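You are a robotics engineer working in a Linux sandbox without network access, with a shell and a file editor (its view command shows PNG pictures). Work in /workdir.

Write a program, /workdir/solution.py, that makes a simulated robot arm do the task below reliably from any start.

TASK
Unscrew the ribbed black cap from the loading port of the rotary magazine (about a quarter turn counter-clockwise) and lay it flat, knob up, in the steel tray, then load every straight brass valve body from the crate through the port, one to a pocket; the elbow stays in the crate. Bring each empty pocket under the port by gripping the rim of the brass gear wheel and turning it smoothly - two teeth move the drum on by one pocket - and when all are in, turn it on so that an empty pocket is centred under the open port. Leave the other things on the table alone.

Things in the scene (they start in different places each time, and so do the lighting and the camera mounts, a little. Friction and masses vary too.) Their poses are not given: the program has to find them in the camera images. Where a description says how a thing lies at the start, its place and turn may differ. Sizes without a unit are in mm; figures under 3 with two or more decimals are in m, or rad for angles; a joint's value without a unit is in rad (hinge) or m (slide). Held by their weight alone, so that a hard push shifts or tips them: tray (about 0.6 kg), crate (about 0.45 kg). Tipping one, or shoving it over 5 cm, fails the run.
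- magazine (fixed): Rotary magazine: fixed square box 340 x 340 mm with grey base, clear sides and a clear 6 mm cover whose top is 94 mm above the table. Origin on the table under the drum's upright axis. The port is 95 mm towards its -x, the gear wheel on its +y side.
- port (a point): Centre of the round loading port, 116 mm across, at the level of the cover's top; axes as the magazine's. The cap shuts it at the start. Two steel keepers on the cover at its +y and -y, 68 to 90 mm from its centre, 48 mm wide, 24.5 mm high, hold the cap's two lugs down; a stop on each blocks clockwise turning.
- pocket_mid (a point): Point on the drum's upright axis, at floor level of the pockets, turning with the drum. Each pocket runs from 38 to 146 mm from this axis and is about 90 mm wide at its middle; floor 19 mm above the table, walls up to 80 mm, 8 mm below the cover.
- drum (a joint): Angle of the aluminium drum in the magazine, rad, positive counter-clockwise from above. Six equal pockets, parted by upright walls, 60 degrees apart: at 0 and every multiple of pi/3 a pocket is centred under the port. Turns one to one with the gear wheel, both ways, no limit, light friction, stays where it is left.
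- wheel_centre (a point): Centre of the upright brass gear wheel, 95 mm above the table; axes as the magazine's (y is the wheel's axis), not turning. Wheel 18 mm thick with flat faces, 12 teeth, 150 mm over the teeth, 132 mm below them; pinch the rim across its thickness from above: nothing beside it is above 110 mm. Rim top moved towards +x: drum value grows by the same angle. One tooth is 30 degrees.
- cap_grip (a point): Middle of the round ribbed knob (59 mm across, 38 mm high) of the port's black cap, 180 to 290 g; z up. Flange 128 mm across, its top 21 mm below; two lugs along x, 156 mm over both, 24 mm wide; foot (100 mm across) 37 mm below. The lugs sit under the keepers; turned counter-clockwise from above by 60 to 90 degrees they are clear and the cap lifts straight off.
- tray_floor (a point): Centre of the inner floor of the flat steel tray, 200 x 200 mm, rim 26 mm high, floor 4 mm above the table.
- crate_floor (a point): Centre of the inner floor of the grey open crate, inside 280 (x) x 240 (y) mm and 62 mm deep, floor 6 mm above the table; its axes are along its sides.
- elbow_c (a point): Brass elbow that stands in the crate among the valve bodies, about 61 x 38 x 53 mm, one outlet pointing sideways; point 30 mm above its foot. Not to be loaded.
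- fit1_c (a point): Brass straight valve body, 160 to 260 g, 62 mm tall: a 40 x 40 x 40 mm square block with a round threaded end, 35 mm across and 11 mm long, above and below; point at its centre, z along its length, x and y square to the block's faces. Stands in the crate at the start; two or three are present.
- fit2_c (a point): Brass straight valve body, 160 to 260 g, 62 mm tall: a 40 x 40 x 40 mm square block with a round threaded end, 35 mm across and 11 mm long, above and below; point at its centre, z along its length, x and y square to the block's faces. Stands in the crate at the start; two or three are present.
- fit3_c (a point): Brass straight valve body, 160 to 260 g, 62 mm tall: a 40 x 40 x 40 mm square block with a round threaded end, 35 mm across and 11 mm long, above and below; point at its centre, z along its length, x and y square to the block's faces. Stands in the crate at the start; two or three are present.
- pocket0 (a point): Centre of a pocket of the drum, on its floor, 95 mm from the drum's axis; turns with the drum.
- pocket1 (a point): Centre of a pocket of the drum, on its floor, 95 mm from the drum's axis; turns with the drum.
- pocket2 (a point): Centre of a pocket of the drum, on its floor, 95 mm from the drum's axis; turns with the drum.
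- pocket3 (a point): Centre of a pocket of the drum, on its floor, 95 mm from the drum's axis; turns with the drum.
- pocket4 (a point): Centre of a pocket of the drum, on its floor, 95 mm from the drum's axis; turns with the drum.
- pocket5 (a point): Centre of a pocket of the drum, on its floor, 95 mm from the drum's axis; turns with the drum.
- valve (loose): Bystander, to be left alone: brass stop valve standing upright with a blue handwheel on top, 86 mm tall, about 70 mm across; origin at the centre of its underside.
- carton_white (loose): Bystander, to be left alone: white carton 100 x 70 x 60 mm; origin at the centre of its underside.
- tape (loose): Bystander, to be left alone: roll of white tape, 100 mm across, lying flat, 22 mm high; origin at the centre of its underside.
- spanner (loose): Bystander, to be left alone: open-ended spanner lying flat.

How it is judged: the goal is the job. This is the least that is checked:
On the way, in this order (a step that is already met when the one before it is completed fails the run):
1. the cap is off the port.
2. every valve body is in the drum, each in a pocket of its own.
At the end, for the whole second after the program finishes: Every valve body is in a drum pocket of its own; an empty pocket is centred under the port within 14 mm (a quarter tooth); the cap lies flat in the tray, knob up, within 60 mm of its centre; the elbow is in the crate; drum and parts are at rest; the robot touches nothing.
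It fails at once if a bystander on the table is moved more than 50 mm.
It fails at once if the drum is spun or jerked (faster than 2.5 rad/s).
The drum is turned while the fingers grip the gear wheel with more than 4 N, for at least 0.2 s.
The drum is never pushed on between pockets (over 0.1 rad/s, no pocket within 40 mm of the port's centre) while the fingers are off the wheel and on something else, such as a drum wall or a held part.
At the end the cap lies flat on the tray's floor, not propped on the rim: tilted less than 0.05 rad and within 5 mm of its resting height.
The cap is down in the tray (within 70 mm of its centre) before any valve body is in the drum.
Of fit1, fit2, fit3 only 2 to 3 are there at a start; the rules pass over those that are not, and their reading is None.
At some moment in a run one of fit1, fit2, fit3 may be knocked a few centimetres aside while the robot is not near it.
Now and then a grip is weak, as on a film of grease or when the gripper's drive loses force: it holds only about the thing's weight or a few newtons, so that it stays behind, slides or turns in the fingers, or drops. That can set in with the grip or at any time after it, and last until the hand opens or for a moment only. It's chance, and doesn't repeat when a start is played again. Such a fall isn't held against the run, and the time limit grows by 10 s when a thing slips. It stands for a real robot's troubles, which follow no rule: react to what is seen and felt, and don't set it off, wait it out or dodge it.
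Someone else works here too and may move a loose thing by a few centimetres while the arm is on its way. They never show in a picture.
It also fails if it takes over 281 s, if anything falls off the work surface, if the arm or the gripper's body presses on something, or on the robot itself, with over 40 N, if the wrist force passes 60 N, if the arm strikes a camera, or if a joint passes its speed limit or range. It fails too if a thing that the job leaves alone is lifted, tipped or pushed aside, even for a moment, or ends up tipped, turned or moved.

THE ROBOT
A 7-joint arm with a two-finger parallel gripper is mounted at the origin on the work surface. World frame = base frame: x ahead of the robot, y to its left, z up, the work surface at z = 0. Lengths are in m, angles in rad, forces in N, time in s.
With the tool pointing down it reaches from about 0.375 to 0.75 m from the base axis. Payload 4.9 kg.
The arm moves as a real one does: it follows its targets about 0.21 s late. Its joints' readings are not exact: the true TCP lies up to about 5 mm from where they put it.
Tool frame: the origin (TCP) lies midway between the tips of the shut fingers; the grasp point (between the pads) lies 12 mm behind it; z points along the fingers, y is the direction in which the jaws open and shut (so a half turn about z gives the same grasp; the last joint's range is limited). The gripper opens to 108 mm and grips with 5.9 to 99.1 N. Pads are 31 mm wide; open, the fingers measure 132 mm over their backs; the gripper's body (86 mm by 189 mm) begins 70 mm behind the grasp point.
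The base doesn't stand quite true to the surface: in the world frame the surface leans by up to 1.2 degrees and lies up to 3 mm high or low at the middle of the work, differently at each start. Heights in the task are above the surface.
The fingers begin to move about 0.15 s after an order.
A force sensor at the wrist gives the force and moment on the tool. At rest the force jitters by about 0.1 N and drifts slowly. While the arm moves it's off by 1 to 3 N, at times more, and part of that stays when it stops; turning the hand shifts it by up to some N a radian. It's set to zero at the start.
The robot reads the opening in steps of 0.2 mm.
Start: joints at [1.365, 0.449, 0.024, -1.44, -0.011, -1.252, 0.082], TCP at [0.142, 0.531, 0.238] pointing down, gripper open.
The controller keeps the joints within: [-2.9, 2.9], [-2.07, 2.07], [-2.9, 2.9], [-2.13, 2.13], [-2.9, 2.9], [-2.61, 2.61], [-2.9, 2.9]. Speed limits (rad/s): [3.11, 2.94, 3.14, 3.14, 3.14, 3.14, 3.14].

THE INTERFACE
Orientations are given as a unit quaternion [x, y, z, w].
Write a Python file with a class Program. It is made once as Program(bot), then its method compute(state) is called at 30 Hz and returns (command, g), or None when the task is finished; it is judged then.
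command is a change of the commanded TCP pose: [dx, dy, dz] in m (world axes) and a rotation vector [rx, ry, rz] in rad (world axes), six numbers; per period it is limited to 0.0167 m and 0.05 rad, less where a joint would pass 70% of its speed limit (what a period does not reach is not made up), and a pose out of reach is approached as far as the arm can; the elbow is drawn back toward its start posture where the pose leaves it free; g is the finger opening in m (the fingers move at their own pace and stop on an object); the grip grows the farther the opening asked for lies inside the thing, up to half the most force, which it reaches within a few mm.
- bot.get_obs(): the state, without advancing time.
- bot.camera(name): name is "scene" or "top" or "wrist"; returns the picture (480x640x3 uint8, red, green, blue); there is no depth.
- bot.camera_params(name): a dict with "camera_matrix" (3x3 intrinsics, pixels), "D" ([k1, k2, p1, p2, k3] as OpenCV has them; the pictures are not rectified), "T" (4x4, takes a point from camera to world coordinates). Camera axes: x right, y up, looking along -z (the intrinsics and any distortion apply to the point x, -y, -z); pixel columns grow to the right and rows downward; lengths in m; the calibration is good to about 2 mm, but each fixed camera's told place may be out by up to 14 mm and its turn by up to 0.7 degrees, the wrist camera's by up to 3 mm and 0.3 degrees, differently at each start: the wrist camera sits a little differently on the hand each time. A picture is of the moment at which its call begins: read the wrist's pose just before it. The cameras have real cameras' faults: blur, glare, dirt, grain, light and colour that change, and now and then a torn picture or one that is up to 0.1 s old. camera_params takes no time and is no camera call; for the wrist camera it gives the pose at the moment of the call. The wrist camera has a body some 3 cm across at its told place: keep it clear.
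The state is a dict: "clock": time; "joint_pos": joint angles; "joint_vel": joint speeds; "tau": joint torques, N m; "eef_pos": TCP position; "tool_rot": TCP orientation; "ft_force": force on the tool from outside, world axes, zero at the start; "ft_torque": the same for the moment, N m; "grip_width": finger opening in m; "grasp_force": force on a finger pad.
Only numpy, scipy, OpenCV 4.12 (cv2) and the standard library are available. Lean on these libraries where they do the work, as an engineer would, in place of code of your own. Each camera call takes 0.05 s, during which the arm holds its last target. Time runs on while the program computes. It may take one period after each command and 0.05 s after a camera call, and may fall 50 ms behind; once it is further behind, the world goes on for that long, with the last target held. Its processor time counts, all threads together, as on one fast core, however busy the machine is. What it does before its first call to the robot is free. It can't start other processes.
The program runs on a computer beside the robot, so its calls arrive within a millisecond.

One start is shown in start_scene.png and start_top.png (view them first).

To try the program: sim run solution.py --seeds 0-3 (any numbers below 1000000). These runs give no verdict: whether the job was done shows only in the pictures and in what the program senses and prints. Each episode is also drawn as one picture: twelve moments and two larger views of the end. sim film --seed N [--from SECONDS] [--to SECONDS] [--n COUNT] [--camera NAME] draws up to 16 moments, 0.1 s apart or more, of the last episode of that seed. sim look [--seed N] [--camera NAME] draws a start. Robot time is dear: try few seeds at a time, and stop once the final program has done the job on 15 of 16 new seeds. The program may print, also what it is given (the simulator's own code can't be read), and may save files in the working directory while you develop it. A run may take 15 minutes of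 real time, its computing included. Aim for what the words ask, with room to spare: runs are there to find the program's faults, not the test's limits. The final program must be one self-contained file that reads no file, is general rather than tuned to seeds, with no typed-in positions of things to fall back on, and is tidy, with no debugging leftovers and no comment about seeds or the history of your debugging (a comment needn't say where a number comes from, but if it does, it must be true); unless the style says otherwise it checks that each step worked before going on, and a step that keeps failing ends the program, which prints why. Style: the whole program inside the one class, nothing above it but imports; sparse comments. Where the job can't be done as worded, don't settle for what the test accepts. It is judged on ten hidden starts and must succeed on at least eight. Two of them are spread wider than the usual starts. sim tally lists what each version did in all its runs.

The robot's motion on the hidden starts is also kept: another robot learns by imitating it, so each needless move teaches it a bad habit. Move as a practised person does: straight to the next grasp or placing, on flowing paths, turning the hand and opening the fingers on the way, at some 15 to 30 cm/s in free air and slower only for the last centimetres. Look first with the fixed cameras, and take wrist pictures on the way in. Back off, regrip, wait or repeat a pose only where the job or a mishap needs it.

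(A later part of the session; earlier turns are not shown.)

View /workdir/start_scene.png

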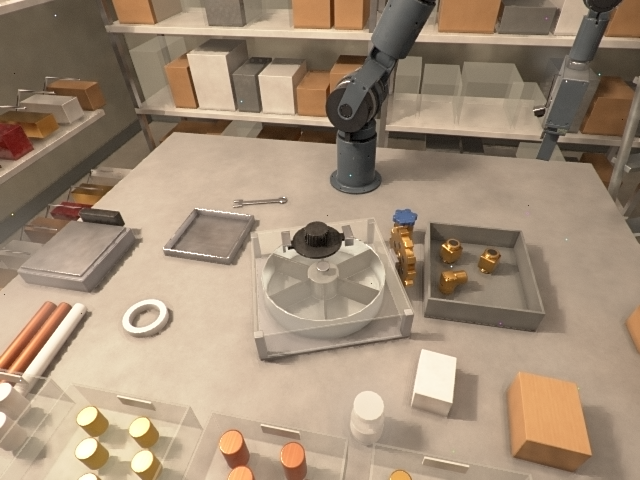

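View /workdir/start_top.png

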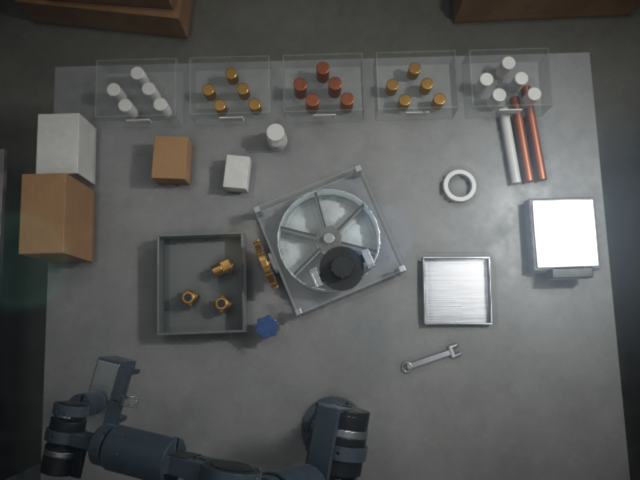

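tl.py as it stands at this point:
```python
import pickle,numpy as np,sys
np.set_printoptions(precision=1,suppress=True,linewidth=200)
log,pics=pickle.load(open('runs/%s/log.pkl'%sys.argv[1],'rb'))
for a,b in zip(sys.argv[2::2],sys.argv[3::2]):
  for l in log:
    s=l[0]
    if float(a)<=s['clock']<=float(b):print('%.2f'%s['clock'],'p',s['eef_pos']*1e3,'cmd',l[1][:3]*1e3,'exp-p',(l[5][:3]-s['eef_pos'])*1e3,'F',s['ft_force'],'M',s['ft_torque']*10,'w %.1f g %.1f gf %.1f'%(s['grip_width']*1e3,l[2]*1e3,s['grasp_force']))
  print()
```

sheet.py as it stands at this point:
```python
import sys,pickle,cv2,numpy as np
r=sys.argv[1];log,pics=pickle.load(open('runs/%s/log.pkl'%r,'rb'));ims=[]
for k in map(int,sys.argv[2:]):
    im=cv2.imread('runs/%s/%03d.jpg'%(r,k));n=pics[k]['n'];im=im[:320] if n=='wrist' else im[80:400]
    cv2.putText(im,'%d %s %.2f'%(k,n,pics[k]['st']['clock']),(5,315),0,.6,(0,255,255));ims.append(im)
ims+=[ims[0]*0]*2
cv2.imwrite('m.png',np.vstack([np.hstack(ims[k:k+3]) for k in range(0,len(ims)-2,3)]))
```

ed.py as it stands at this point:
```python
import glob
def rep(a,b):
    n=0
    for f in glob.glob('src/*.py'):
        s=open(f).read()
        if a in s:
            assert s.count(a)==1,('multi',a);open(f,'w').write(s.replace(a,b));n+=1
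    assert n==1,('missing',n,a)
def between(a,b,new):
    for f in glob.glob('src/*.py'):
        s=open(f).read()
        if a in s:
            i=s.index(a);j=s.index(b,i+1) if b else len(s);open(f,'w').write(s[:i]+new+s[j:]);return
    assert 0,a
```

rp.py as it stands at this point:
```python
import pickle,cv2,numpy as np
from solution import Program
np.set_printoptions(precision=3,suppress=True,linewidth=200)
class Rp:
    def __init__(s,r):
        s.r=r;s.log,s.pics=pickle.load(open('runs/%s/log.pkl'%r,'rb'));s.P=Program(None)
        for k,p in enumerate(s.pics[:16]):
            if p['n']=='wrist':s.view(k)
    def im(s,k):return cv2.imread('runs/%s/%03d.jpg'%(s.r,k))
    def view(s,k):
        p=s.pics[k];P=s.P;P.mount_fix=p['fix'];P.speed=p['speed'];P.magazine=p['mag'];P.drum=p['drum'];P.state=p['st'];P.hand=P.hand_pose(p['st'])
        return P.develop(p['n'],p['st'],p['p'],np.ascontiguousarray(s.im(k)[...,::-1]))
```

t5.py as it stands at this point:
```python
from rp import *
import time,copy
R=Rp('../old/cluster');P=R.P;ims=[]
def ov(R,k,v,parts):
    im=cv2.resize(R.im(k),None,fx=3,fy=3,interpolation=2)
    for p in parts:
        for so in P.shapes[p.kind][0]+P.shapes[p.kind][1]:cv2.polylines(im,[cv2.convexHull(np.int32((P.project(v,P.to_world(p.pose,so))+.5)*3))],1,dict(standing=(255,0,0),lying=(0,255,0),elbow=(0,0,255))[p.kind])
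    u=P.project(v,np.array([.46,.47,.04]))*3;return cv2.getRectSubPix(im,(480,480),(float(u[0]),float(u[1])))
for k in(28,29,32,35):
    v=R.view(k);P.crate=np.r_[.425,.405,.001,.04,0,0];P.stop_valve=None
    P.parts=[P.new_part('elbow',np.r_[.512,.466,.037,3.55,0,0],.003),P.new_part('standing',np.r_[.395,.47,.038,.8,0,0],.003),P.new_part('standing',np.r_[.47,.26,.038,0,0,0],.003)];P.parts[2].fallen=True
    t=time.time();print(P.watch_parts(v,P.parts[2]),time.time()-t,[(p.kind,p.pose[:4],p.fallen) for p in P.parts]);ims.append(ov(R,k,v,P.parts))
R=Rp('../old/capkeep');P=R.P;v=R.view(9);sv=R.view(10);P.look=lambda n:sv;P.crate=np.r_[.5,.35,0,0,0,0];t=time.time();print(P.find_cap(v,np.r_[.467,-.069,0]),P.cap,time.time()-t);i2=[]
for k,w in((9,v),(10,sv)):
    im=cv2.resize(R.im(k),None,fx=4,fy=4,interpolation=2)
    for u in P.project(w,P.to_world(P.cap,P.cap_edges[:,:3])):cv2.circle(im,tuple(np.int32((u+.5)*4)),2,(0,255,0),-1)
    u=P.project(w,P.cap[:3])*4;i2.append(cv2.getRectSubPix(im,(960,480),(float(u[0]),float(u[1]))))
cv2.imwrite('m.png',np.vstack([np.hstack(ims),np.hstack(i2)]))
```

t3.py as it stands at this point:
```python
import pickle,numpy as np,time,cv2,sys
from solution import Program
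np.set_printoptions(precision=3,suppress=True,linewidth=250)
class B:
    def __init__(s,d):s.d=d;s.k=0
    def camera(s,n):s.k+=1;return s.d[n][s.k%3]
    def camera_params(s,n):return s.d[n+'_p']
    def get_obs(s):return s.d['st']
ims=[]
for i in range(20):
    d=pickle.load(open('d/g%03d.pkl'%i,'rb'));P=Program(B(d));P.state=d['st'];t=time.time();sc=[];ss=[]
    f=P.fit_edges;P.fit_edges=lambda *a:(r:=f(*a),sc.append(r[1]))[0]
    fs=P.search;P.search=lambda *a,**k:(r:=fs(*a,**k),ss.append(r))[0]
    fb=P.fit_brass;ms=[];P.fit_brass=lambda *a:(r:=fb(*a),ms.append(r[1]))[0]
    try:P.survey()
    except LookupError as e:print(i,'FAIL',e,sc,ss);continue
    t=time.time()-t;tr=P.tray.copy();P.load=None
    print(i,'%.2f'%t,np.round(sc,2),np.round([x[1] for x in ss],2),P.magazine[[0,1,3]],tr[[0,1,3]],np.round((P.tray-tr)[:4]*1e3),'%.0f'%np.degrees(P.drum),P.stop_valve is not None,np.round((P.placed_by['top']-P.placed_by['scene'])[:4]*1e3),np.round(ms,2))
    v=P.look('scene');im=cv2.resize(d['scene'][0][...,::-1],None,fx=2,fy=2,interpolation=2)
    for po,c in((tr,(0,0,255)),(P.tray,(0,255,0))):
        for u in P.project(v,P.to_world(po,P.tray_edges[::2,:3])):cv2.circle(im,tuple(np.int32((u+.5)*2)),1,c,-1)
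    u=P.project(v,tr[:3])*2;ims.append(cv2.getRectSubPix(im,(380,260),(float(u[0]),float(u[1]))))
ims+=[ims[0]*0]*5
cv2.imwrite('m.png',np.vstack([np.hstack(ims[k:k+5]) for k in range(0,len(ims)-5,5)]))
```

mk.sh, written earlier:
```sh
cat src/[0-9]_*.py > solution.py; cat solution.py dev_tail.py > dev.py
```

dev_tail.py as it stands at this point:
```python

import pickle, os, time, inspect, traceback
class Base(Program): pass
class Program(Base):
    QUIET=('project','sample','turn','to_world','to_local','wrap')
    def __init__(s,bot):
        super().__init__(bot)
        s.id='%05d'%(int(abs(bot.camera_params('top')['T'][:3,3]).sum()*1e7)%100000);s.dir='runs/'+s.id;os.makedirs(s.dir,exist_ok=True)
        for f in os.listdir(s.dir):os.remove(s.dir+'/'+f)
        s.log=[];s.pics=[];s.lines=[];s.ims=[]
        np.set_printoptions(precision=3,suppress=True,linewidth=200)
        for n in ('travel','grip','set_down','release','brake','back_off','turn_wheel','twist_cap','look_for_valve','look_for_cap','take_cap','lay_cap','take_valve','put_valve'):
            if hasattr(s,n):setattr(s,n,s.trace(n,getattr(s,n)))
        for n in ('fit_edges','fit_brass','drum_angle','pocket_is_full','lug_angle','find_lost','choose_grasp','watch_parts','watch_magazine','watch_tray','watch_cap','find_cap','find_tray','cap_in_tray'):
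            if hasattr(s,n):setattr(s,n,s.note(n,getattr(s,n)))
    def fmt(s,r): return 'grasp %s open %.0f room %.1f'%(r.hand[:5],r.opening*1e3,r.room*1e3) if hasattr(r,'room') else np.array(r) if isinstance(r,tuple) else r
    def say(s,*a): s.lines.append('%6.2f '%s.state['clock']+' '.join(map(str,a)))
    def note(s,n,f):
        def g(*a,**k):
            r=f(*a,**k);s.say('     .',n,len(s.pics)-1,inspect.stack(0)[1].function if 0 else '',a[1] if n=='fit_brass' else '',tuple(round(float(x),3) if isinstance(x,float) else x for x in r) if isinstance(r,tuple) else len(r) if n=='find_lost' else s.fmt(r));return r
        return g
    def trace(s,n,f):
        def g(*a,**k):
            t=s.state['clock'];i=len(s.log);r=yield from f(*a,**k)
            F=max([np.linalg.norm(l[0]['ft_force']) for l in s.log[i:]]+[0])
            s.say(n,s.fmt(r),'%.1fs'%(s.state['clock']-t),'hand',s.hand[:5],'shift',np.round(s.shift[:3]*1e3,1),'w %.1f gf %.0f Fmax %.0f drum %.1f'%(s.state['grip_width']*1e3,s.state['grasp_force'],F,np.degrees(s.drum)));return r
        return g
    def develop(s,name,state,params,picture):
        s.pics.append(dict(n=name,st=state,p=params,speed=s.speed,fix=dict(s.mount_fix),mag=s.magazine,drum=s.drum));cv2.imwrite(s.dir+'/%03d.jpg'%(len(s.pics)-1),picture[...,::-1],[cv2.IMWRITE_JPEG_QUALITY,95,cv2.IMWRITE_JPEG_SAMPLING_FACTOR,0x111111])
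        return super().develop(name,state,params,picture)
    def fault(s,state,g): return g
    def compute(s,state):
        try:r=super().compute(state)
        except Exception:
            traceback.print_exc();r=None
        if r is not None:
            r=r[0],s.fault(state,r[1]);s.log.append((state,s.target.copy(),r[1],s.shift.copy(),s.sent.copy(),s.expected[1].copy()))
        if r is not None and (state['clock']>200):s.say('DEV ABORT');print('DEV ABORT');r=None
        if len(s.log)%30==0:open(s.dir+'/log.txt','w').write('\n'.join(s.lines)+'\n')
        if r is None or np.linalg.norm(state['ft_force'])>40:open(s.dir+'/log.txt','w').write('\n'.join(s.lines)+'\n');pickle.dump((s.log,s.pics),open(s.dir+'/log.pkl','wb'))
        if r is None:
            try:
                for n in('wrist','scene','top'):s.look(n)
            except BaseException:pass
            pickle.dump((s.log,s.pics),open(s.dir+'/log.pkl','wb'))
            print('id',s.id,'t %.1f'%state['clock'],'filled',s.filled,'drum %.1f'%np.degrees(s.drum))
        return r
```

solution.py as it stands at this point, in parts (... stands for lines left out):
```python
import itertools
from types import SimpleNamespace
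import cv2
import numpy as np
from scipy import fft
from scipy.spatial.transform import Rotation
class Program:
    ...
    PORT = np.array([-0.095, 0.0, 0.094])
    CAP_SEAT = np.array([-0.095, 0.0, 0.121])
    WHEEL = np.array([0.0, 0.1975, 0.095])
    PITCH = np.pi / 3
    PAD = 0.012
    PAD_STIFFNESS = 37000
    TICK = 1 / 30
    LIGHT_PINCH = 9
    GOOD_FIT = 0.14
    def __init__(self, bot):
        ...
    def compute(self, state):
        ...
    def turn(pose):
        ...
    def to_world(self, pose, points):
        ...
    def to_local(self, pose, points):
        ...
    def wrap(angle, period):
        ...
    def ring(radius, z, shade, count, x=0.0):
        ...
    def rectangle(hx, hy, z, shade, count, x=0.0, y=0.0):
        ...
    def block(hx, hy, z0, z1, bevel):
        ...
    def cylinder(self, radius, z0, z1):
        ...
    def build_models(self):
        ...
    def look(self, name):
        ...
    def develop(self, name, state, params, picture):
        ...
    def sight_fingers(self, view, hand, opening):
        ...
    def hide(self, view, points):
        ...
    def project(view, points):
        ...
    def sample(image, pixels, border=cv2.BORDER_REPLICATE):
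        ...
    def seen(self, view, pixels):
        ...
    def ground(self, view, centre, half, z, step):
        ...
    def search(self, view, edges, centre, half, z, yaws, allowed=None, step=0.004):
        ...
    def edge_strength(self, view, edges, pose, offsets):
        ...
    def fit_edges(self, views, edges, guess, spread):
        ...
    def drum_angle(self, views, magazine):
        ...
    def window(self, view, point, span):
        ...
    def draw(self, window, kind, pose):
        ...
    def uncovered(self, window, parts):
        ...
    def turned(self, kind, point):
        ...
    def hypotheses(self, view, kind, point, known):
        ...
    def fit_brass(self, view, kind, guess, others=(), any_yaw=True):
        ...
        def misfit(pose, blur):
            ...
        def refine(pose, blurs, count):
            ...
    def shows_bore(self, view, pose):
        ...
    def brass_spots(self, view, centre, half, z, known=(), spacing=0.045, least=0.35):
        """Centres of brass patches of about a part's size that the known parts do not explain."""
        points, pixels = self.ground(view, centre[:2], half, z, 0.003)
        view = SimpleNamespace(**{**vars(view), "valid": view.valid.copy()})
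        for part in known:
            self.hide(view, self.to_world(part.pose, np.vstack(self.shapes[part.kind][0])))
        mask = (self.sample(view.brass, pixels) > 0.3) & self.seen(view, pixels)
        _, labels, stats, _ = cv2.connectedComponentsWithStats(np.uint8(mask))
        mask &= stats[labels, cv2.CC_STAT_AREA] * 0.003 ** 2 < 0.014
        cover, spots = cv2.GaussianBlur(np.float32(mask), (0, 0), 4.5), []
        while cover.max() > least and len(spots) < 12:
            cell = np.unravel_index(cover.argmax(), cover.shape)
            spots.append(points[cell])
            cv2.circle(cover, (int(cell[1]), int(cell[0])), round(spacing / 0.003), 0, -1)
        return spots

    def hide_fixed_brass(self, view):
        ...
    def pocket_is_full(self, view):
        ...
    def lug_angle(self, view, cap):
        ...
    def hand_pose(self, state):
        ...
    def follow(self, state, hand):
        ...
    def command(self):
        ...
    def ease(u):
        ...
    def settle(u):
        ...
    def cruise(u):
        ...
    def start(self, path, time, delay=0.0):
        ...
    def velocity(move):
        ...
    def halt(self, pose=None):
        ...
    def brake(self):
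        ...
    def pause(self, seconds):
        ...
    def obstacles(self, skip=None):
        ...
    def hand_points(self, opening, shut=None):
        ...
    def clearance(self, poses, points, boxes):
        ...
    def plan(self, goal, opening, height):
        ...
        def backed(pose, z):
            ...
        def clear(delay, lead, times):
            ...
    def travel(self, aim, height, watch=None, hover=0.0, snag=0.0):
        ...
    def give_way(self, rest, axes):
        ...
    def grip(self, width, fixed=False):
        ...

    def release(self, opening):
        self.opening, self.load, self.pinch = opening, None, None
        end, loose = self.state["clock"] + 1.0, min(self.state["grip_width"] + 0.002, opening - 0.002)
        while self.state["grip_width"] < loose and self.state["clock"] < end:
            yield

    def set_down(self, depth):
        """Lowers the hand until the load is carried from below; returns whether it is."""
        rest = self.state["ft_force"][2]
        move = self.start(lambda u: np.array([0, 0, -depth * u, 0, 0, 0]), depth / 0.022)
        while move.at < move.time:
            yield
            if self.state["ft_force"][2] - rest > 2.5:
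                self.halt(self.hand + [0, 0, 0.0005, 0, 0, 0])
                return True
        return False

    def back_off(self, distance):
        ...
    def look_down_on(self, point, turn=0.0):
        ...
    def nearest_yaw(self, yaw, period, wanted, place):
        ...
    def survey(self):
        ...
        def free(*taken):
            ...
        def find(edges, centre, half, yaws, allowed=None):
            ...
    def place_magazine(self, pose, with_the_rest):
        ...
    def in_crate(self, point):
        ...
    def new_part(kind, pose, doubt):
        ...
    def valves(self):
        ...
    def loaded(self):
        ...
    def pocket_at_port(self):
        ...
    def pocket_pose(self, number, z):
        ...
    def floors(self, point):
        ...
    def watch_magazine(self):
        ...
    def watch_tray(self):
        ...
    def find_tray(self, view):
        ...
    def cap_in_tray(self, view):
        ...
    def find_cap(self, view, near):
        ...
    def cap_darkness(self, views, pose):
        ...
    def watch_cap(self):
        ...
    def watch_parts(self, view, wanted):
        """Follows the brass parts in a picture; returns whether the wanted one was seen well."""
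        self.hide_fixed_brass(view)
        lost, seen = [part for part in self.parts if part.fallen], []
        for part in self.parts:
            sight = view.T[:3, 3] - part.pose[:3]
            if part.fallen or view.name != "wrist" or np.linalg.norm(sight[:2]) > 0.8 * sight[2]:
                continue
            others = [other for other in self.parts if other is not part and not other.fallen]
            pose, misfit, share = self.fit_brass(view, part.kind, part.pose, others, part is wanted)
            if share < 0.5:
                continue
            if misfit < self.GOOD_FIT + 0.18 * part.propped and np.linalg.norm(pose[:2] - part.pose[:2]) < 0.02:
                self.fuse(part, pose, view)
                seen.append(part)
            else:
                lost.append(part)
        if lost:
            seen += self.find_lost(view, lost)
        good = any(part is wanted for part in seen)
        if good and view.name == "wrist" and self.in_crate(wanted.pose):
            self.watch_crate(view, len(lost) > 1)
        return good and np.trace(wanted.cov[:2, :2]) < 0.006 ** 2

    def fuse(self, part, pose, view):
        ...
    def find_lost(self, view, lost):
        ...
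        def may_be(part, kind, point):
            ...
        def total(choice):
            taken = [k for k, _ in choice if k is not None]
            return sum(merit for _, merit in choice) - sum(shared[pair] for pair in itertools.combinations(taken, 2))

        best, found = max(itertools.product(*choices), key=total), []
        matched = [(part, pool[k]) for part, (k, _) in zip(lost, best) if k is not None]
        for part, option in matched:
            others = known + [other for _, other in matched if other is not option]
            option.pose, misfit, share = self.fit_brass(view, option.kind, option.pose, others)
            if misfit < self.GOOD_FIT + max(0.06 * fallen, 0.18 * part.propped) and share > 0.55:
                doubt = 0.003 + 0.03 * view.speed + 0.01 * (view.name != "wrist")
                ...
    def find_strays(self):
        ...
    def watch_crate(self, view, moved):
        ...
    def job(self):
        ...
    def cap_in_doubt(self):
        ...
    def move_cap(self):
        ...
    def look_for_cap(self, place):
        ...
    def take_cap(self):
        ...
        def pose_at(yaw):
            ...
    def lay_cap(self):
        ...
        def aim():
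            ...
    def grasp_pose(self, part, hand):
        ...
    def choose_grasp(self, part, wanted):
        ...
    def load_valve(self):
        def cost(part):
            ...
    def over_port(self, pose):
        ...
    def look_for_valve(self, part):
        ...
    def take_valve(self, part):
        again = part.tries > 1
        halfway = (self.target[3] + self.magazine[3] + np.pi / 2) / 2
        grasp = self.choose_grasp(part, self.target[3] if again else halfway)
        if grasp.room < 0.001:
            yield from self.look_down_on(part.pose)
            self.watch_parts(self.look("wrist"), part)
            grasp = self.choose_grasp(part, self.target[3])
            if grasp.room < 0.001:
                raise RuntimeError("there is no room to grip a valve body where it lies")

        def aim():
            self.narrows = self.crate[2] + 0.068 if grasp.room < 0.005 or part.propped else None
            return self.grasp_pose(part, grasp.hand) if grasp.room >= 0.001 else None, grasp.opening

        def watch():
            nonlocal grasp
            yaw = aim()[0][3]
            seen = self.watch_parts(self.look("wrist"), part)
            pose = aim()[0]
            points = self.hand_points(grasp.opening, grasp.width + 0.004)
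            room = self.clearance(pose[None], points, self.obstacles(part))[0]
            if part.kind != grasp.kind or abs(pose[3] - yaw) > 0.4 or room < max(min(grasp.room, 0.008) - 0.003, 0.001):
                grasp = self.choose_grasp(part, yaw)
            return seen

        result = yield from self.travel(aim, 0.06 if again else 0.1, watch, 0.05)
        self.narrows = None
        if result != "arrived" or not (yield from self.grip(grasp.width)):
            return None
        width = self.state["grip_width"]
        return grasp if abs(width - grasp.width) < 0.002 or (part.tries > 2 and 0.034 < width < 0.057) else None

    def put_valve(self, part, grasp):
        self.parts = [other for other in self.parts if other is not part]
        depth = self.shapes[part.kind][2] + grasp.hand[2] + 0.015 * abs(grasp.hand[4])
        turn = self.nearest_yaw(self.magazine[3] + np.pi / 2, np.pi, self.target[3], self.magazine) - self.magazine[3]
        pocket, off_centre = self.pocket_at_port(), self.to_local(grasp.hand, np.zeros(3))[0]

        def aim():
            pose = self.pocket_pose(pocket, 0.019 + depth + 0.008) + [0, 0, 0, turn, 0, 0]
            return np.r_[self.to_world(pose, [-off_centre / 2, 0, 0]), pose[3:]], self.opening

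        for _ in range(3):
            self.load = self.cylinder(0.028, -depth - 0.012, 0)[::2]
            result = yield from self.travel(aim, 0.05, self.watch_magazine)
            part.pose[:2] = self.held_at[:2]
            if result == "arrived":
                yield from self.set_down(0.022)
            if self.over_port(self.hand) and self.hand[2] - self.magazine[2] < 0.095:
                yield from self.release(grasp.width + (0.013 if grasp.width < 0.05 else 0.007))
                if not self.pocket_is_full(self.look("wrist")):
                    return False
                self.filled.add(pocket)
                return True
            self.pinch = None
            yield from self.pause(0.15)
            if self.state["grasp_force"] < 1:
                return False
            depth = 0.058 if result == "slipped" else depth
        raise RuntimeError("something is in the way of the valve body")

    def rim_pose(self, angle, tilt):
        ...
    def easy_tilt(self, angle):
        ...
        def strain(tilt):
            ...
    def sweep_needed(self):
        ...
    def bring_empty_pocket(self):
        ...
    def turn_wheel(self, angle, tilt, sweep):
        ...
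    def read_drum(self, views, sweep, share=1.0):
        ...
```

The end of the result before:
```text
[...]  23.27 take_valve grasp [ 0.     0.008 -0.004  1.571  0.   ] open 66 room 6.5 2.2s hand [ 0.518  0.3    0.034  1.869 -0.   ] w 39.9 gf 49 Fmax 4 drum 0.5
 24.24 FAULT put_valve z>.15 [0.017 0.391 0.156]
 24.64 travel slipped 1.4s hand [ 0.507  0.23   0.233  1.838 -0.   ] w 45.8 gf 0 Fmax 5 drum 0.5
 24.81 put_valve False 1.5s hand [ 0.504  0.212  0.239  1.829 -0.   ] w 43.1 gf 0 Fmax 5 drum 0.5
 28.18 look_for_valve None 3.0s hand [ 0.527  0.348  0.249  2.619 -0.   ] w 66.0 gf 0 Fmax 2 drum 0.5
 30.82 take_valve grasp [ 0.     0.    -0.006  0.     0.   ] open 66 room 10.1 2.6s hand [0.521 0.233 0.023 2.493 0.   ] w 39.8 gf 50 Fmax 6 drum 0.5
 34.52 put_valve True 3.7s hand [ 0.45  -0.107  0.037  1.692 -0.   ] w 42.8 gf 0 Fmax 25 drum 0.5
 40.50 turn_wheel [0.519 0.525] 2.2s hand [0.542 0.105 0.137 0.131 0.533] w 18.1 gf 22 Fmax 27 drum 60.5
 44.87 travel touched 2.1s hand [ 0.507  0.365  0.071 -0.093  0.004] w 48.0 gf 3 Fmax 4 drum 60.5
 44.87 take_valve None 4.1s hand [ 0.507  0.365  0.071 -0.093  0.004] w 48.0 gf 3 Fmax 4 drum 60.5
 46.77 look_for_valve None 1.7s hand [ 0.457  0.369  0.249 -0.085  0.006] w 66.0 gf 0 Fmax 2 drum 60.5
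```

```bash
cd /workdir && awk '$1>24.8 && $1<28.3 || $1>40.6' runs/31569/log.txt | cut -c1-170; python3 tl.py 31569 44.4 45.0; ls runs/31569 | tail -4
```

```text
 24.81 put_valve False 1.5s hand [ 0.504  0.212  0.239  1.829 -0.   ] shift [0. 0. 0.] w 43.1 gf 0 Fmax 5 drum 0.5
 25.14 release None 0.3s hand [ 0.502  0.207  0.239  1.828 -0.   ] shift [0. 0. 0.] w 48.0 gf 0 Fmax 1 drum 0.5
 25.34      . fit_brass 33  elbow (array([0.59 , 0.317, 0.039, 1.73 , 0.   , 0.   ]), 0.023, 1.0)
 25.34      . fit_brass 33  lying (array([0.52 , 0.233, 0.029, 2.511, 0.   , 0.   ]), 0.009, 1.0)
 25.34      . fit_brass 33  lying (array([0.648, 0.565, 0.023, 1.09 , 0.   , 0.   ]), 0.842, 0.88)
 25.34      . find_lost 33   0
 25.34      . watch_parts 33   False
 26.27 travel arrived 0.9s hand [ 0.5    0.313  0.248  1.832 -0.001] shift [0. 0. 0.] w 66.0 gf 0 Fmax 2 drum 0.5
 26.54      . fit_brass 36  elbow (array([0.592, 0.317, 0.039, 1.77 , 0.   , 0.   ]), 0.018, 0.841)
 26.54      . fit_brass 36  lying (array([0.522, 0.231, 0.03 , 2.452, 0.   , 0.   ]), 0.006, 0.495)
 26.54      . fit_brass 36  lying (array([0.616, 0.584, 0.023, 0.957, 0.   , 0.   ]), 0.63, 1.0)
 26.54      . find_lost 36   0
 26.54      . watch_parts 36   False
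 26.54      . pocket_is_full 36   False
 26.54      . fit_brass 36  lying (array([0.648, 0.574, 0.023, 2.044, 0.   , 0.   ]), 0.675, 1.0)
 26.54      . find_lost 36   0
 26.54      . watch_parts 36   False
 26.54      . pocket_is_full 36   False
 26.54      . fit_brass 36  lying (array([0.657, 0.563, 0.023, 2.544, 0.   , 0.   ]), 0.863, 1.0)
 26.54      . find_lost 36   0
 26.54      . watch_parts 36   False
 26.54      . pocket_is_full 36   False
 27.91 travel arrived 1.4s hand [ 0.524  0.347  0.249  2.539 -0.002] shift [0. 0. 0.] w 66.0 gf 0 Fmax 2 drum 0.5
 28.18      . fit_brass 39  elbow (array([0.592, 0.318, 0.039, 1.789, 0.   , 0.   ]), 0.015, 0.914)
 28.18      . fit_brass 39  lying (array([0.521, 0.233, 0.03 , 2.618, 0.   , 0.   ]), 0.014, 0.836)
 28.18      . fit_brass 39  lying (array([0.617, 0.591, 0.023, 1.96 , 0.   , 0.   ]), 0.547, 1.0)
 28.18      . find_lost 39   0
 28.18      . watch_parts 39   False
 28.18      . pocket_is_full 39   False
 28.18      . fit_brass 39  upturned (array([0.5  , 0.353, 0.04 , 0.999, 0.   , 0.   ]), 0.152, 1.0)
 28.18      . find_lost 39   1
 28.18      . watch_parts 39   False
 28.18 look_for_valve None 3.0s hand [ 0.527  0.348  0.249  2.619 -0.   ] shift [0. 0. 0.] w 66.0 gf 0 Fmax 2 drum 0.5
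 28.18      . choose_grasp 39   grasp [ 0.     0.    -0.006  0.     0.   ] open 66 room 10.1
 28.18      . choose_grasp 39   grasp [-0.    -0.008 -0.004  1.571  0.   ] open 55 room 6.3
 28.18      . choose_grasp 39   grasp [ 0.     0.    -0.006  0.     0.   ] open 66 room 10.1
 28.18      . fit_brass 40  elbow (array([0.593, 0.318, 0.039, 1.812, 0.   , 0.   ]), 0.017, 0.904)
 28.18      . fit_brass 40  lying (array([0.521, 0.234, 0.03 , 2.582, 0.   , 0.   ]), 0.015, 0.866)
 28.18      . fit_brass 40  upturned (array([0.49 , 0.367, 0.04 , 1.16 , 0.   , 0.   ]), 0.285, 1.0)
 28.18      . fit_edges 40   (array([ 0.606,  0.278,  0.003, -0.027,  0.   ,  0.   ]), 0.298)
 28.18      . watch_parts 40   True
 40.80 release None 0.3s hand [0.543 0.104 0.137 0.131 0.534] shift [ 0.3 -0.5 -2.3] w 21.1 gf 1 Fmax 17 drum 60.5
 40.80      . choose_grasp 64   grasp [ 0.     0.    -0.004 -1.571  0.   ] open 66 room -1.0
 40.80      . choose_grasp 64   grasp [ 0.     0.    -0.004 -1.571  0.   ] open 66 room -1.0
 42.53 travel arrived 1.7s hand [0.453 0.357 0.251 0.128 0.017] shift [0. 0. 0.] w 66.0 gf 0 Fmax 3 drum 60.5
 42.80      . fit_brass 65  elbow (array([0.591, 0.319, 0.038, 1.711, 0.   , 0.   ]), 0.02, 1.0)
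 42.80      . fit_brass 65  upturned (array([ 0.492,  0.369,  0.039, -0.04 ,  0.   ,  0.   ]), 0.248, 1.0)
 42.80      . fit_edges 65   (array([ 0.603,  0.283,  0.003, -0.019,  0.   ,  0.   ]), 0.698)
 42.80      . watch_parts 65   True
 42.80      . choose_grasp 65   grasp [-0.007  0.007  0.024 -0.785  0.   ] open 61 room 1.4
 42.80      . fit_brass 66  elbow (array([0.591, 0.319, 0.038, 1.717, 0.   , 0.   ]), 0.018, 1.0)
 42.80      . fit_brass 66  upturned (array([0.492, 0.369, 0.037, 1.409, 0.   , 0.   ]), 0.268, 1.0)
 42.80      . fit_edges 66   (array([ 0.604,  0.283,  0.003, -0.02 ,  0.   ,  0.   ]), 0.694)
 42.80      . watch_parts 66   True
 42.80      . choose_grasp 66   grasp [-0.004 -0.009  0.024 -1.963  0.   ] open 43 room 4.4
 43.10      . fit_brass 67  elbow (array([0.591, 0.319, 0.038, 1.712, 0.   , 0.   ]), 0.02, 1.0)
 43.10      . fit_brass 67  upturned (array([0.492, 0.369, 0.037, 1.411, 0.   , 0.   ]), 0.264, 1.0)
 43.10      . fit_edges 67   (array([ 0.604,  0.283,  0.003, -0.023,  0.   ,  0.   ]), 0.699)
 43.10      . watch_parts 67   True
 43.38      . fit_brass 68  elbow (array([0.591, 0.319, 0.038, 1.7  , 0.   , 0.   ]), 0.019, 1.0)
 43.38      . fit_brass 68  upturned (array([0.491, 0.369, 0.037, 0.267, 0.   , 0.   ]), 0.252, 1.0)
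 43.38      . fit_edges 68   (array([ 0.603,  0.283,  0.003, -0.018,  0.   ,  0.   ]), 0.696)
 43.38      . watch_parts 68   True
 43.67      . fit_brass 69  elbow (array([0.59 , 0.319, 0.038, 1.71 , 0.   , 0.   ]), 0.018, 1.0)
 43.67      . fit_brass 69  upturned (array([0.49 , 0.369, 0.037, 1.128, 0.   , 0.   ]), 0.237, 1.0)
 43.67      . fit_edges 69   (array([ 0.601,  0.284,  0.003, -0.013,  0.   ,  0.   ]), 0.564)
 43.67      . watch_parts 69   True
 43.67      . choose_grasp 69   grasp [ 0.    -0.016 -0.004 -1.571  0.   ] open 48 room 1.6
 43.95      . fit_brass 70  elbow (array([0.589, 0.318, 0.038, 1.682, 0.   , 0.   ]), 0.021, 1.0)
 43.95      . fit_brass 70  upturned (array([ 0.49 ,  0.363,  0.037, -0.033,  0.   ,  0.   ]), 0.088, 0.861)
 43.95      . fit_edges 70   (array([0.599, 0.283, 0.003, 0.001, 0.   , 0.   ]), 0.281)
 43.95      . watch_parts 70   True
 44.87 travel touched 2.1s hand [ 0.507  0.365  0.071 -0.093  0.004] shift [0. 0. 0.] w 48.0 gf 3 Fmax 4 drum 60.5
 44.87 take_valve None 4.1s hand [ 0.507  0.365  0.071 -0.093  0.004] shift [0. 0. 0.] w 48.0 gf 3 Fmax 4 drum 60.5
 45.07 release None 0.2s hand [ 0.507  0.365  0.069 -0.089  0.007] shift [0. 0. 0.] w 50.9 gf 1 Fmax 6 drum 60.5
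 45.27      . fit_brass 72  elbow (array([0.588, 0.323, 0.039, 1.672, 0.   , 0.   ]), 0.019, 1.0)
 45.27      . fit_brass 72  lying (array([0.491, 0.373, 0.029, 1.611, 0.   , 0.   ]), 0.007, 0.539)
 45.27      . find_lost 72   0
 45.27      . watch_parts 72   False
 46.50 travel arrived 1.2s hand [ 0.459  0.37   0.245 -0.085  0.003] shift [0. 0. 0.] w 66.0 gf 0 Fmax 2 drum 60.5
 46.77      . fit_brass 75  elbow (array([0.591, 0.323, 0.039, 1.699, 0.   , 0.   ]), 0.02, 1.0)
 46.77      . fit_brass 75  lying (array([0.491, 0.375, 0.029, 1.611, 0.   , 0.   ]), 0.014, 1.0)
 46.77      . find_lost 75   1
 46.77      . fit_edges 75   (array([ 0.602,  0.287,  0.003, -0.039,  0.   ,  0.   ]), 0.691)
 46.77      . watch_parts 75   True
 46.77 look_for_valve None 1.7s hand [ 0.457  0.369  0.249 -0.085  0.006] shift [0. 0. 0.] w 66.0 gf 0 Fmax 2 drum 60.5
 46.77      . choose_grasp 75   grasp [ 0.     0.    -0.006 -3.142  0.   ] open 66 room -1.8
 46.77      . choose_grasp 75   grasp [ 0.     0.    -0.006 -3.142  0.   ] open 66 room -1.8
 47.22 travel arrived 0.5s hand [ 0.454  0.374  0.25  -0.086  0.004] shift [0. 0. 0.] w 66.0 gf 0 Fmax 1 drum 60.5
 47.48      . fit_brass 76  elbow (array([0.59 , 0.323, 0.039, 1.694, 0.   , 0.   ]), 0.018, 1.0)
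 47.48      . fit_brass 76  lying (array([0.491, 0.375, 0.029, 1.623, 0.   , 0.   ]), 0.014, 1.0)
 47.48      . fit_edges 76   (array([ 0.602,  0.287,  0.003, -0.04 ,  0.   ,  0.   ]), 0.693)
 47.48      . watch_parts 76   True
 47.48      . choose_grasp 76   grasp [-0.008 -0.    -0.006 -3.142  0.   ] open 66 room -1.3
44.40 p [506.6 363.5  80.9] cmd [507.5 366.1  75.4] exp-p [0.6 2.2 0.6] F [-0.1  0.6 -0.6] M [-0.  -0.4 -0.1] w 48.0 g 48.0 gf 0.0
44.43 p [506.6 363.6  79.8] cmd [507.5 366.1  74.6] exp-p [0.6 2.1 0.7] F [-0.2  0.4 -0.5] M [-0.1 -0.4 -0.1] w 48.0 g 48.0 gf 0.0
44.47 p [506.7 363.7  78.9] cmd [507.5 366.1  73.9] exp-p [0.6 2.1 0.7] F [ 0.1  0.6 -0. ] M [-0.1 -0.4 -0. ] w 48.0 g 48.0 gf 0.0
44.50 p [506.7 363.9  78.1] cmd [507.5 366.1  73.2] exp-p [0.6 1.9 0.6] F [ 0.2  0.3 -0.1] M [-0.2 -0.3 -0. ] w 48.0 g 48.0 gf 0.0
44.53 p [506.8 364.1  77.3] cmd [507.5 366.1  72.4] exp-p [0.6 1.8 0.5] F [ 0.2 -0.1 -0. ] M [-0.1 -0.3  0. ] w 48.0 g 48.0 gf 0.0
44.57 p [506.9 364.4  76.7] cmd [507.5 366.1  71.7] exp-p [0.5 1.6 0.4] F [-0.1  0.5  0.2] M [-0.1 -0.1 -0.1] w 48.0 g 48.0 gf 0.0
44.60 p [507.1 364.7  76.1] cmd [507.5 366.1  71. ] exp-p [0.3 1.3 0.2] F [0.7 0.1 0.4] M [-0.2 -0.3  0. ] w 48.0 g 48.0 gf 0.0
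44.63 p [507.3 365.   75.5] cmd [507.5 366.1  70.4] exp-p [ 0.1  1.1 -0.1] F [ 0.4  0.3 -0.3] M [-0.  -0.3 -0.1] w 48.0 g 48.0 gf 0.0
44.67 p [507.5 365.2  75. ] cmd [507.5 366.1  69.8] exp-p [-0.   0.9 -0.3] F [ 0.8  0.5 -0.2] M [-0.1 -0.4 -0.1] w 48.0 g 48.0 gf 0.0
44.70 p [507.6 365.3  74.3] cmd [507.5 366.1  69.2] exp-p [-0.1  0.8 -0.4] F [ 0.3  0.3 -0.2] M [-0.1 -0.5 -0.1] w 48.0 g 48.0 gf 0.0
44.73 p [507.6 365.3  73.6] cmd [507.5 366.1  68.6] exp-p [-0.1  0.9 -0.4] F [ 0.2  0.6 -0.3] M [-0.  -0.3 -0. ] w 48.0 g 48.0 gf 0.0
44.77 p [507.5 365.2  72.9] cmd [507.5 366.1  68. ] exp-p [-0.   0.9 -0.4] F [ 0.6  0.1 -0. ] M [-0.1 -0.4  0. ] w 48.0 g 48.0 gf 0.0
44.80 p [507.4 365.1  72.2] cmd [507.5 366.1  67.4] exp-p [ 0.1  1.  -0.4] F [ 0.2  0.4 -0.2] M [-0.2 -0.5  0. ] w 48.0 g 48.0 gf 0.0
44.83 p [507.3 365.2  71.5] cmd [507.5 366.2  66.8] exp-p [ 0.2  1.  -0.3] F [0.6 0.3 0.5] M [-0.2 -0.5 -0.1] w 48.0 g 48.0 gf 0.5
44.87 p [507.2 365.3  70.9] cmd [507.2 365.3  70.9] exp-p [ 0.3  0.8 -0.4] F [-0.3 -0.6  6.3] M [-0.4  0.5  0.1] w 48.0 g 61.0 gf 3.3
44.90 p [507.2 365.2  70.4] cmd [507.2 365.3  70.9] exp-p [ 0.3  1.  -0.5] F [ 0.1 -1.   1.3] M [-3.7 -0.4  0.1] w 48.0 g 61.0 gf 0.9
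44.93 p [507.1 365.1  69.7] cmd [507.2 365.3  70.9] exp-p [ 0.4  1.1 -0.5] F [-0.2 -0.9  0.9] M [-3.  -1.   0.1] w 48.0 g 61.0 gf 0.8
44.97 p [506.9 365.   69.4] cmd [507.2 365.3  70.9] exp-p [ 0.5  1.1 -0.4] F [ 0.6 -0.5  0. ] M [-2.2 -1.4 -0.1] w 48.0 g 61.0 gf 0.5
45.00 p [506.8 365.   69.2] cmd [507.2 365.3  70.9] exp-p [ 0.6  1.  -0.1] F [ 0.3 -0.5  0.7] M [-2.3 -1.2 -0.1] w 48.0 g 61.0 gf 0.6

078.jpg
079.jpg
log.pkl
log.txt
```

```bash
cd /workdir && python3 sheet.py 31569 33 34 36 39 65 76
```

View /workdir/m.png

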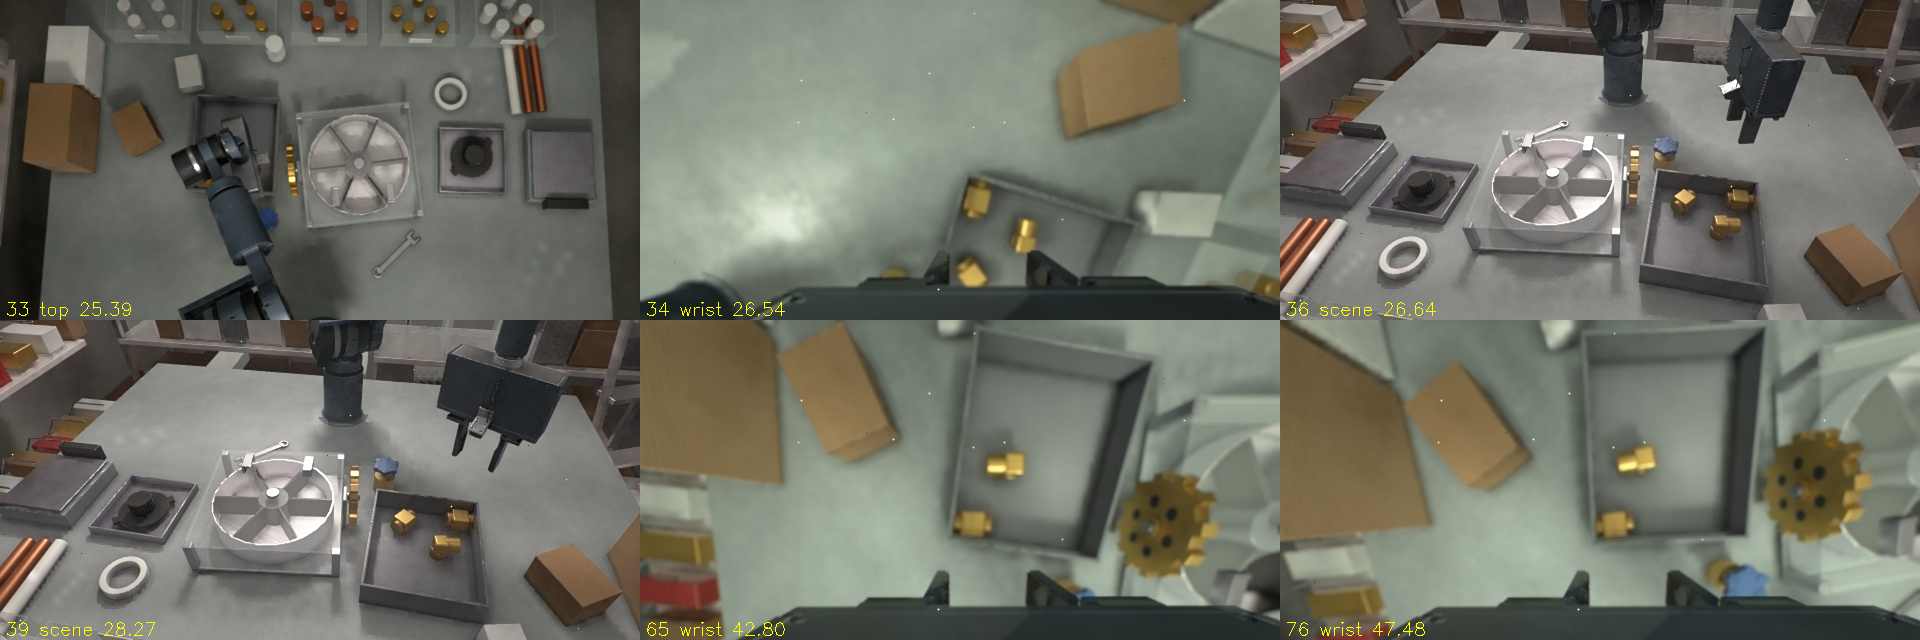

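```bash
cd /workdir && mv runs/31569 old/corner && mv runs/05054 old/r1/ && python3 - <<'E'
from ed import *
rep('''            if misfit < self.GOOD_FIT + 0.18 * part.propped and np''','''            if misfit < self.GOOD_FIT and np''')
rep('''            if misfit < self.GOOD_FIT + max(0.06 * fallen, 0.18 * part.propped) and share > 0.55:
''','''            leeway = 0.18 if part.propped and view.name == "wrist" else 0.06 * fallen
            if misfit < self.GOOD_FIT + leeway and share > 0.55:
''')
rep('''        mask &= stats[labels, cv2.CC_STAT_AREA] * 0.003 ** 2 < 0.014
''','''        too_thick = labels[cv2.distanceTransform(np.uint8(mask), cv2.DIST_L2, 3) * 0.003 > 0.036]
        mask &= (stats[labels, cv2.CC_STAT_AREA] * 0.003 ** 2 < 0.014) & ~np.isin(labels, too_thick)
''')
rep('''    def set_down(self, depth):
        """Lowers the hand until the load is carried from below; returns whether it is."""''','''    def set_down(self, depth, speed=0.022):
        """Lowers the hand until it or its load is carried from below; returns whether it is."""''')
rep('''depth / 0.022)''','''depth / speed)''')
rep('''            if grasp.room < 0.001:
                raise RuntimeError("there is no room to grip a valve body where it lies")
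''','''            if grasp.room < 0.003 and (yield from self.draw_clear(part)):
                return None
            if grasp.room < 0.001:
                raise RuntimeError("there is no room to grip a valve body where it lies")
''')
rep('''        if grasp.room < 0.001:
            yield from self.look_down_on(part.pose)''','''        if grasp.room < (0.003 if again else 0.001):
            yield from self.look_down_on(part.pose)''')
rep('''    def put_valve(self, part, grasp):''','''    def draw_clear(self, part):
        """Draws a valve body out of a corner with the fingertips pressed on its top; returns whether there is a way."""
        boxes, above = self.obstacles(part), part.pose[2] + self.shapes[part.kind][2] + 0.009
        hands = np.array([np.r_[part.pose[:2], above, self.nearest_yaw(yaw, np.pi, self.target[3], part.pose), 0, 0]
                          for yaw in part.pose[3] + np.arange(8) * np.pi / 8])
        steps = np.pad(self.ring(0.045, 0, 0, 16)[:, :2], ((0, 0), (0, 4)))
        free = np.min([self.clearance(part.pose + share * steps, np.array([[0, 0, -0.1]]), boxes) + 0.02 * (1 - share)
                       for share in (0.4, 0.7, 1)], axis=0)
        step, points = steps[free.argmax()], self.hand_points(0.004)
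        rooms = np.minimum(*(self.clearance(hands + k * step - [0, 0, 0.009, 0, 0, 0], points, boxes) for k in (0, 1)))
        if free.max() < 0.034 or rooms.max() < 0.001:
            return False
        hand = hands[np.argmax(np.minimum(rooms, 0.006) - 0.001 * np.abs(hands[:, 3] - self.target[3]))]
        if (yield from self.travel(lambda: (hand, 0.004), 0.06)) == "arrived":
            yield from self.pause(0.2)
            pressed = self.state["ft_force"] + [0, 0, 7]
            if (yield from self.set_down(0.018, 0.008)):
                self.start(lambda u: step * self.cruise(u), 1.6, 0.4)
                while self.moves and np.linalg.norm(self.state["ft_force"] - pressed) < 25:
                    self.give_way(pressed, np.eye(3)[2:])
                    yield
                part.pose[:2] = self.hand[:2]
        yield from self.look_down_on(part.pose)
        return True

    def put_valve(self, part, grasp):''')
E
sh mk.sh; cat > t8.py <<'E'
from rp import *
R=Rp('../old/corner');P=R.P
P.crate=np.array([ 0.603,  0.283,  0.003, -0.019,  0.   ,  0.   ]);P.stop_valve=np.r_[.38,.17,0,0,0,0];P.tray=np.r_[.58,-.44,0,0,0,0]
for k in (32,34,35,36,37,65):
    v=R.view(k)
    P.parts=[P.new_part('elbow',np.array([0.591, 0.319, 0.038, 1.717,0,0]),.002),P.new_part('lying',np.array([0.521, 0.233, 0.03 , 2.6,0,0]),.002),P.new_part('standing',np.array([0.51,0.26, 0.037, 0,0,0]),.002)]
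    p=P.parts[2];p.fallen=True;p.tries=1
    print(k,v.name,P.watch_parts(v,p),p.kind,p.pose,p.fallen)
P.target=P.hand.copy();P.parts.pop(1)
def tr(aim,h):print('travel',aim());yield;return 'x'
P.travel=tr;P.look_down_on=lambda p:iter(())
print(list(P.draw_clear(p)))
E
python3 t8.py; python3 t5.py | cut -c1-250; python3 t3.py | cut -c1-20 | tail -20 | wc -l;  python3 t3.py | grep -c True; awk 'length>120' solution.py
```

```text
32 wrist True lying [0.491 0.371 0.029 1.623 0.    0.   ] False
34 wrist True lying [0.492 0.368 0.029 1.612 0.    0.   ] False
35 top False standing [0.51  0.26  0.037 0.    0.    0.   ] True
36 scene False lying [0.482 0.366 0.029 1.611 0.    0.   ] False
37 wrist True lying [0.492 0.369 0.029 1.613 0.    0.   ] False
65 wrist False standing [0.51  0.26  0.037 0.    0.    0.   ] True
travel (array([0.51 , 0.26 , 0.077, 0.   , 0.   , 0.   ]), 0.004)
[None]
True 0.3912932872772217 [('elbow', array([0.511, 0.465, 0.037, 3.577]), False), ('standing', array([0.391, 0.498, 0.038, 0.853]), False), ('lying', array([0.44 , 0.47 , 0.027, 2.183]), False)]
True 0.4304933547973633 [('elbow', array([0.512, 0.465, 0.037, 3.585]), False), ('standing', array([0.391, 0.497, 0.038, 0.868]), False), ('lying', array([0.441, 0.47 , 0.027, 2.186]), False)]
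True 0.4123554229736328 [('elbow', array([0.512, 0.465, 0.037, 3.572]), False), ('standing', array([0.393, 0.498, 0.038, 0.782]), False), ('lying', array([0.444, 0.47 , 0.027, 2.181]), False)]
True 0.3782827854156494 [('elbow', array([0.513, 0.465, 0.037, 3.572]), False), ('standing', array([0.393, 0.498, 0.038, 0.796]), False), ('lying', array([0.443, 0.47 , 0.027, 2.174]), False)]
True [ 0.477 -0.048  0.128  0.     0.148 -0.363] 0.4771697521209717
20
20
```

```bash
cd /workdir && python3 - <<'E'
from ed import *
rep('''np.array([[0, 0, -0.1]]), boxes)''','''np.zeros((1, 3)), boxes)''')
E
sed -i "s/'take_valve','put_valve'):/'take_valve','put_valve','draw_clear'):/" dev_tail.py; sh mk.sh; . ./mkf.sh; mkf fa.py "[('put_valve','z>.09',.35,.006),('put_valve','z>.15',.35,.006)]"; cat >> fa.py <<'E'
class B4(Program):pass
class Program(B4):
    done=set()
    def take_valve(s,part):
        k=part.kind=='lying'
        if not s.todo and k not in s.done:
            s.done.add(k);yield from s.look_down_on(part.pose);s.watch_parts(s.look('wrist'),part);s.say('FORCED',part.kind,part.pose)
            if (yield from s.draw_clear(part)):return None
        return (yield from super().take_valve(part))
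E
sim run fa.py --seeds 4 2>&1 | cut -c1-220; show
```

```text
seed 4: stopped at 36.32 s: the force at the wrist passed 60 N (36.32 s, 0.28 s of it while the program computed)
  peaks (forces smoothed over 0.04 s; joint_speed as a share of its limit): {'wrist_N': 65.23, 'joint_speed': 0.6}
seed 4 drawn, picture: /workdir/pics/film_46_4.png
1 run
runs/31569
  6.97 take_cap True 6.5s hand [ 0.45  -0.106  0.115  1.423 -0.001] w 58.4 gf 49 Fmax 5 drum -17.7
 10.53 lay_cap True 3.6s hand [ 0.58  -0.439  0.032  0.777  0.   ] w 61.5 gf 0 Fmax 22 drum -17.7
 15.96 turn_wheel [0.142 0.15 ] 1.1s hand [0.528 0.103 0.144 0.113 0.145] w 18.0 gf 22 Fmax 17 drum 0.5
 19.12 take_valve grasp [ 0.     0.    -0.004  1.571  0.   ] open 66 room 34.8 2.9s hand [ 0.579  0.221  0.036  1.518 -0.   ] w 39.8 gf 50 Fmax 4 drum 0.5
 19.86 FAULT put_valve z>.09 [0.071 0.311 0.097]
 20.26 travel slipped 1.1s hand [ 0.571  0.198  0.199  1.532 -0.001] w 45.6 gf 0 Fmax 6 drum 0.5
 20.43 put_valve False 1.3s hand [ 0.566  0.187  0.214  1.535 -0.001] w 42.9 gf 0 Fmax 6 drum 0.5
 20.96 look_for_valve None 0.2s hand [ 0.564  0.184  0.217  1.538 -0.   ] w 55.8 gf 0 Fmax 1 drum 0.5
 23.39 take_valve grasp [ 0.     0.    -0.006  0.     0.   ] open 66 room 15.3 2.4s hand [0.642 0.222 0.023 0.325 0.   ] w 39.8 gf 50 Fmax 8 drum 0.5
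 24.39 FAULT put_valve z>.15 [0.128 0.298 0.153]
 24.76 travel slipped 1.4s hand [ 0.603  0.153  0.223  0.609 -0.004] w 45.6 gf 0 Fmax 5 drum 0.5
 24.93 put_valve False 1.5s hand [ 0.592  0.133  0.232  0.685 -0.005] w 45.3 gf 0 Fmax 5 drum 0.5
 25.46 look_for_valve None 0.2s hand [0.587 0.128 0.23  0.719 0.   ] w 58.2 gf 0 Fmax 0 drum 0.5
 26.86 FORCED standing [0.521 0.291 0.039 0.382 0.    0.   ]
 32.71 draw_clear True 5.9s hand [0.509 0.225 0.248 0.775 0.001] w 66.0 gf 0 Fmax 14 drum 0.5
 32.71 take_valve None 7.2s hand [0.509 0.225 0.248 0.775 0.001] w 66.0 gf 0 Fmax 14 drum 0.5
 33.11 look_for_valve None 0.2s hand [0.509 0.225 0.249 0.774 0.   ] w 74.9 gf 0 Fmax 0 drum 0.5
 34.88 FORCED lying [0.596 0.585 0.023 2.098 0.    0.   ]
 36.30 travel touched 1.4s hand [0.588 0.572 0.081 0.904 0.008] w 4.0 gf 53 Fmax 3 drum 0.5
```

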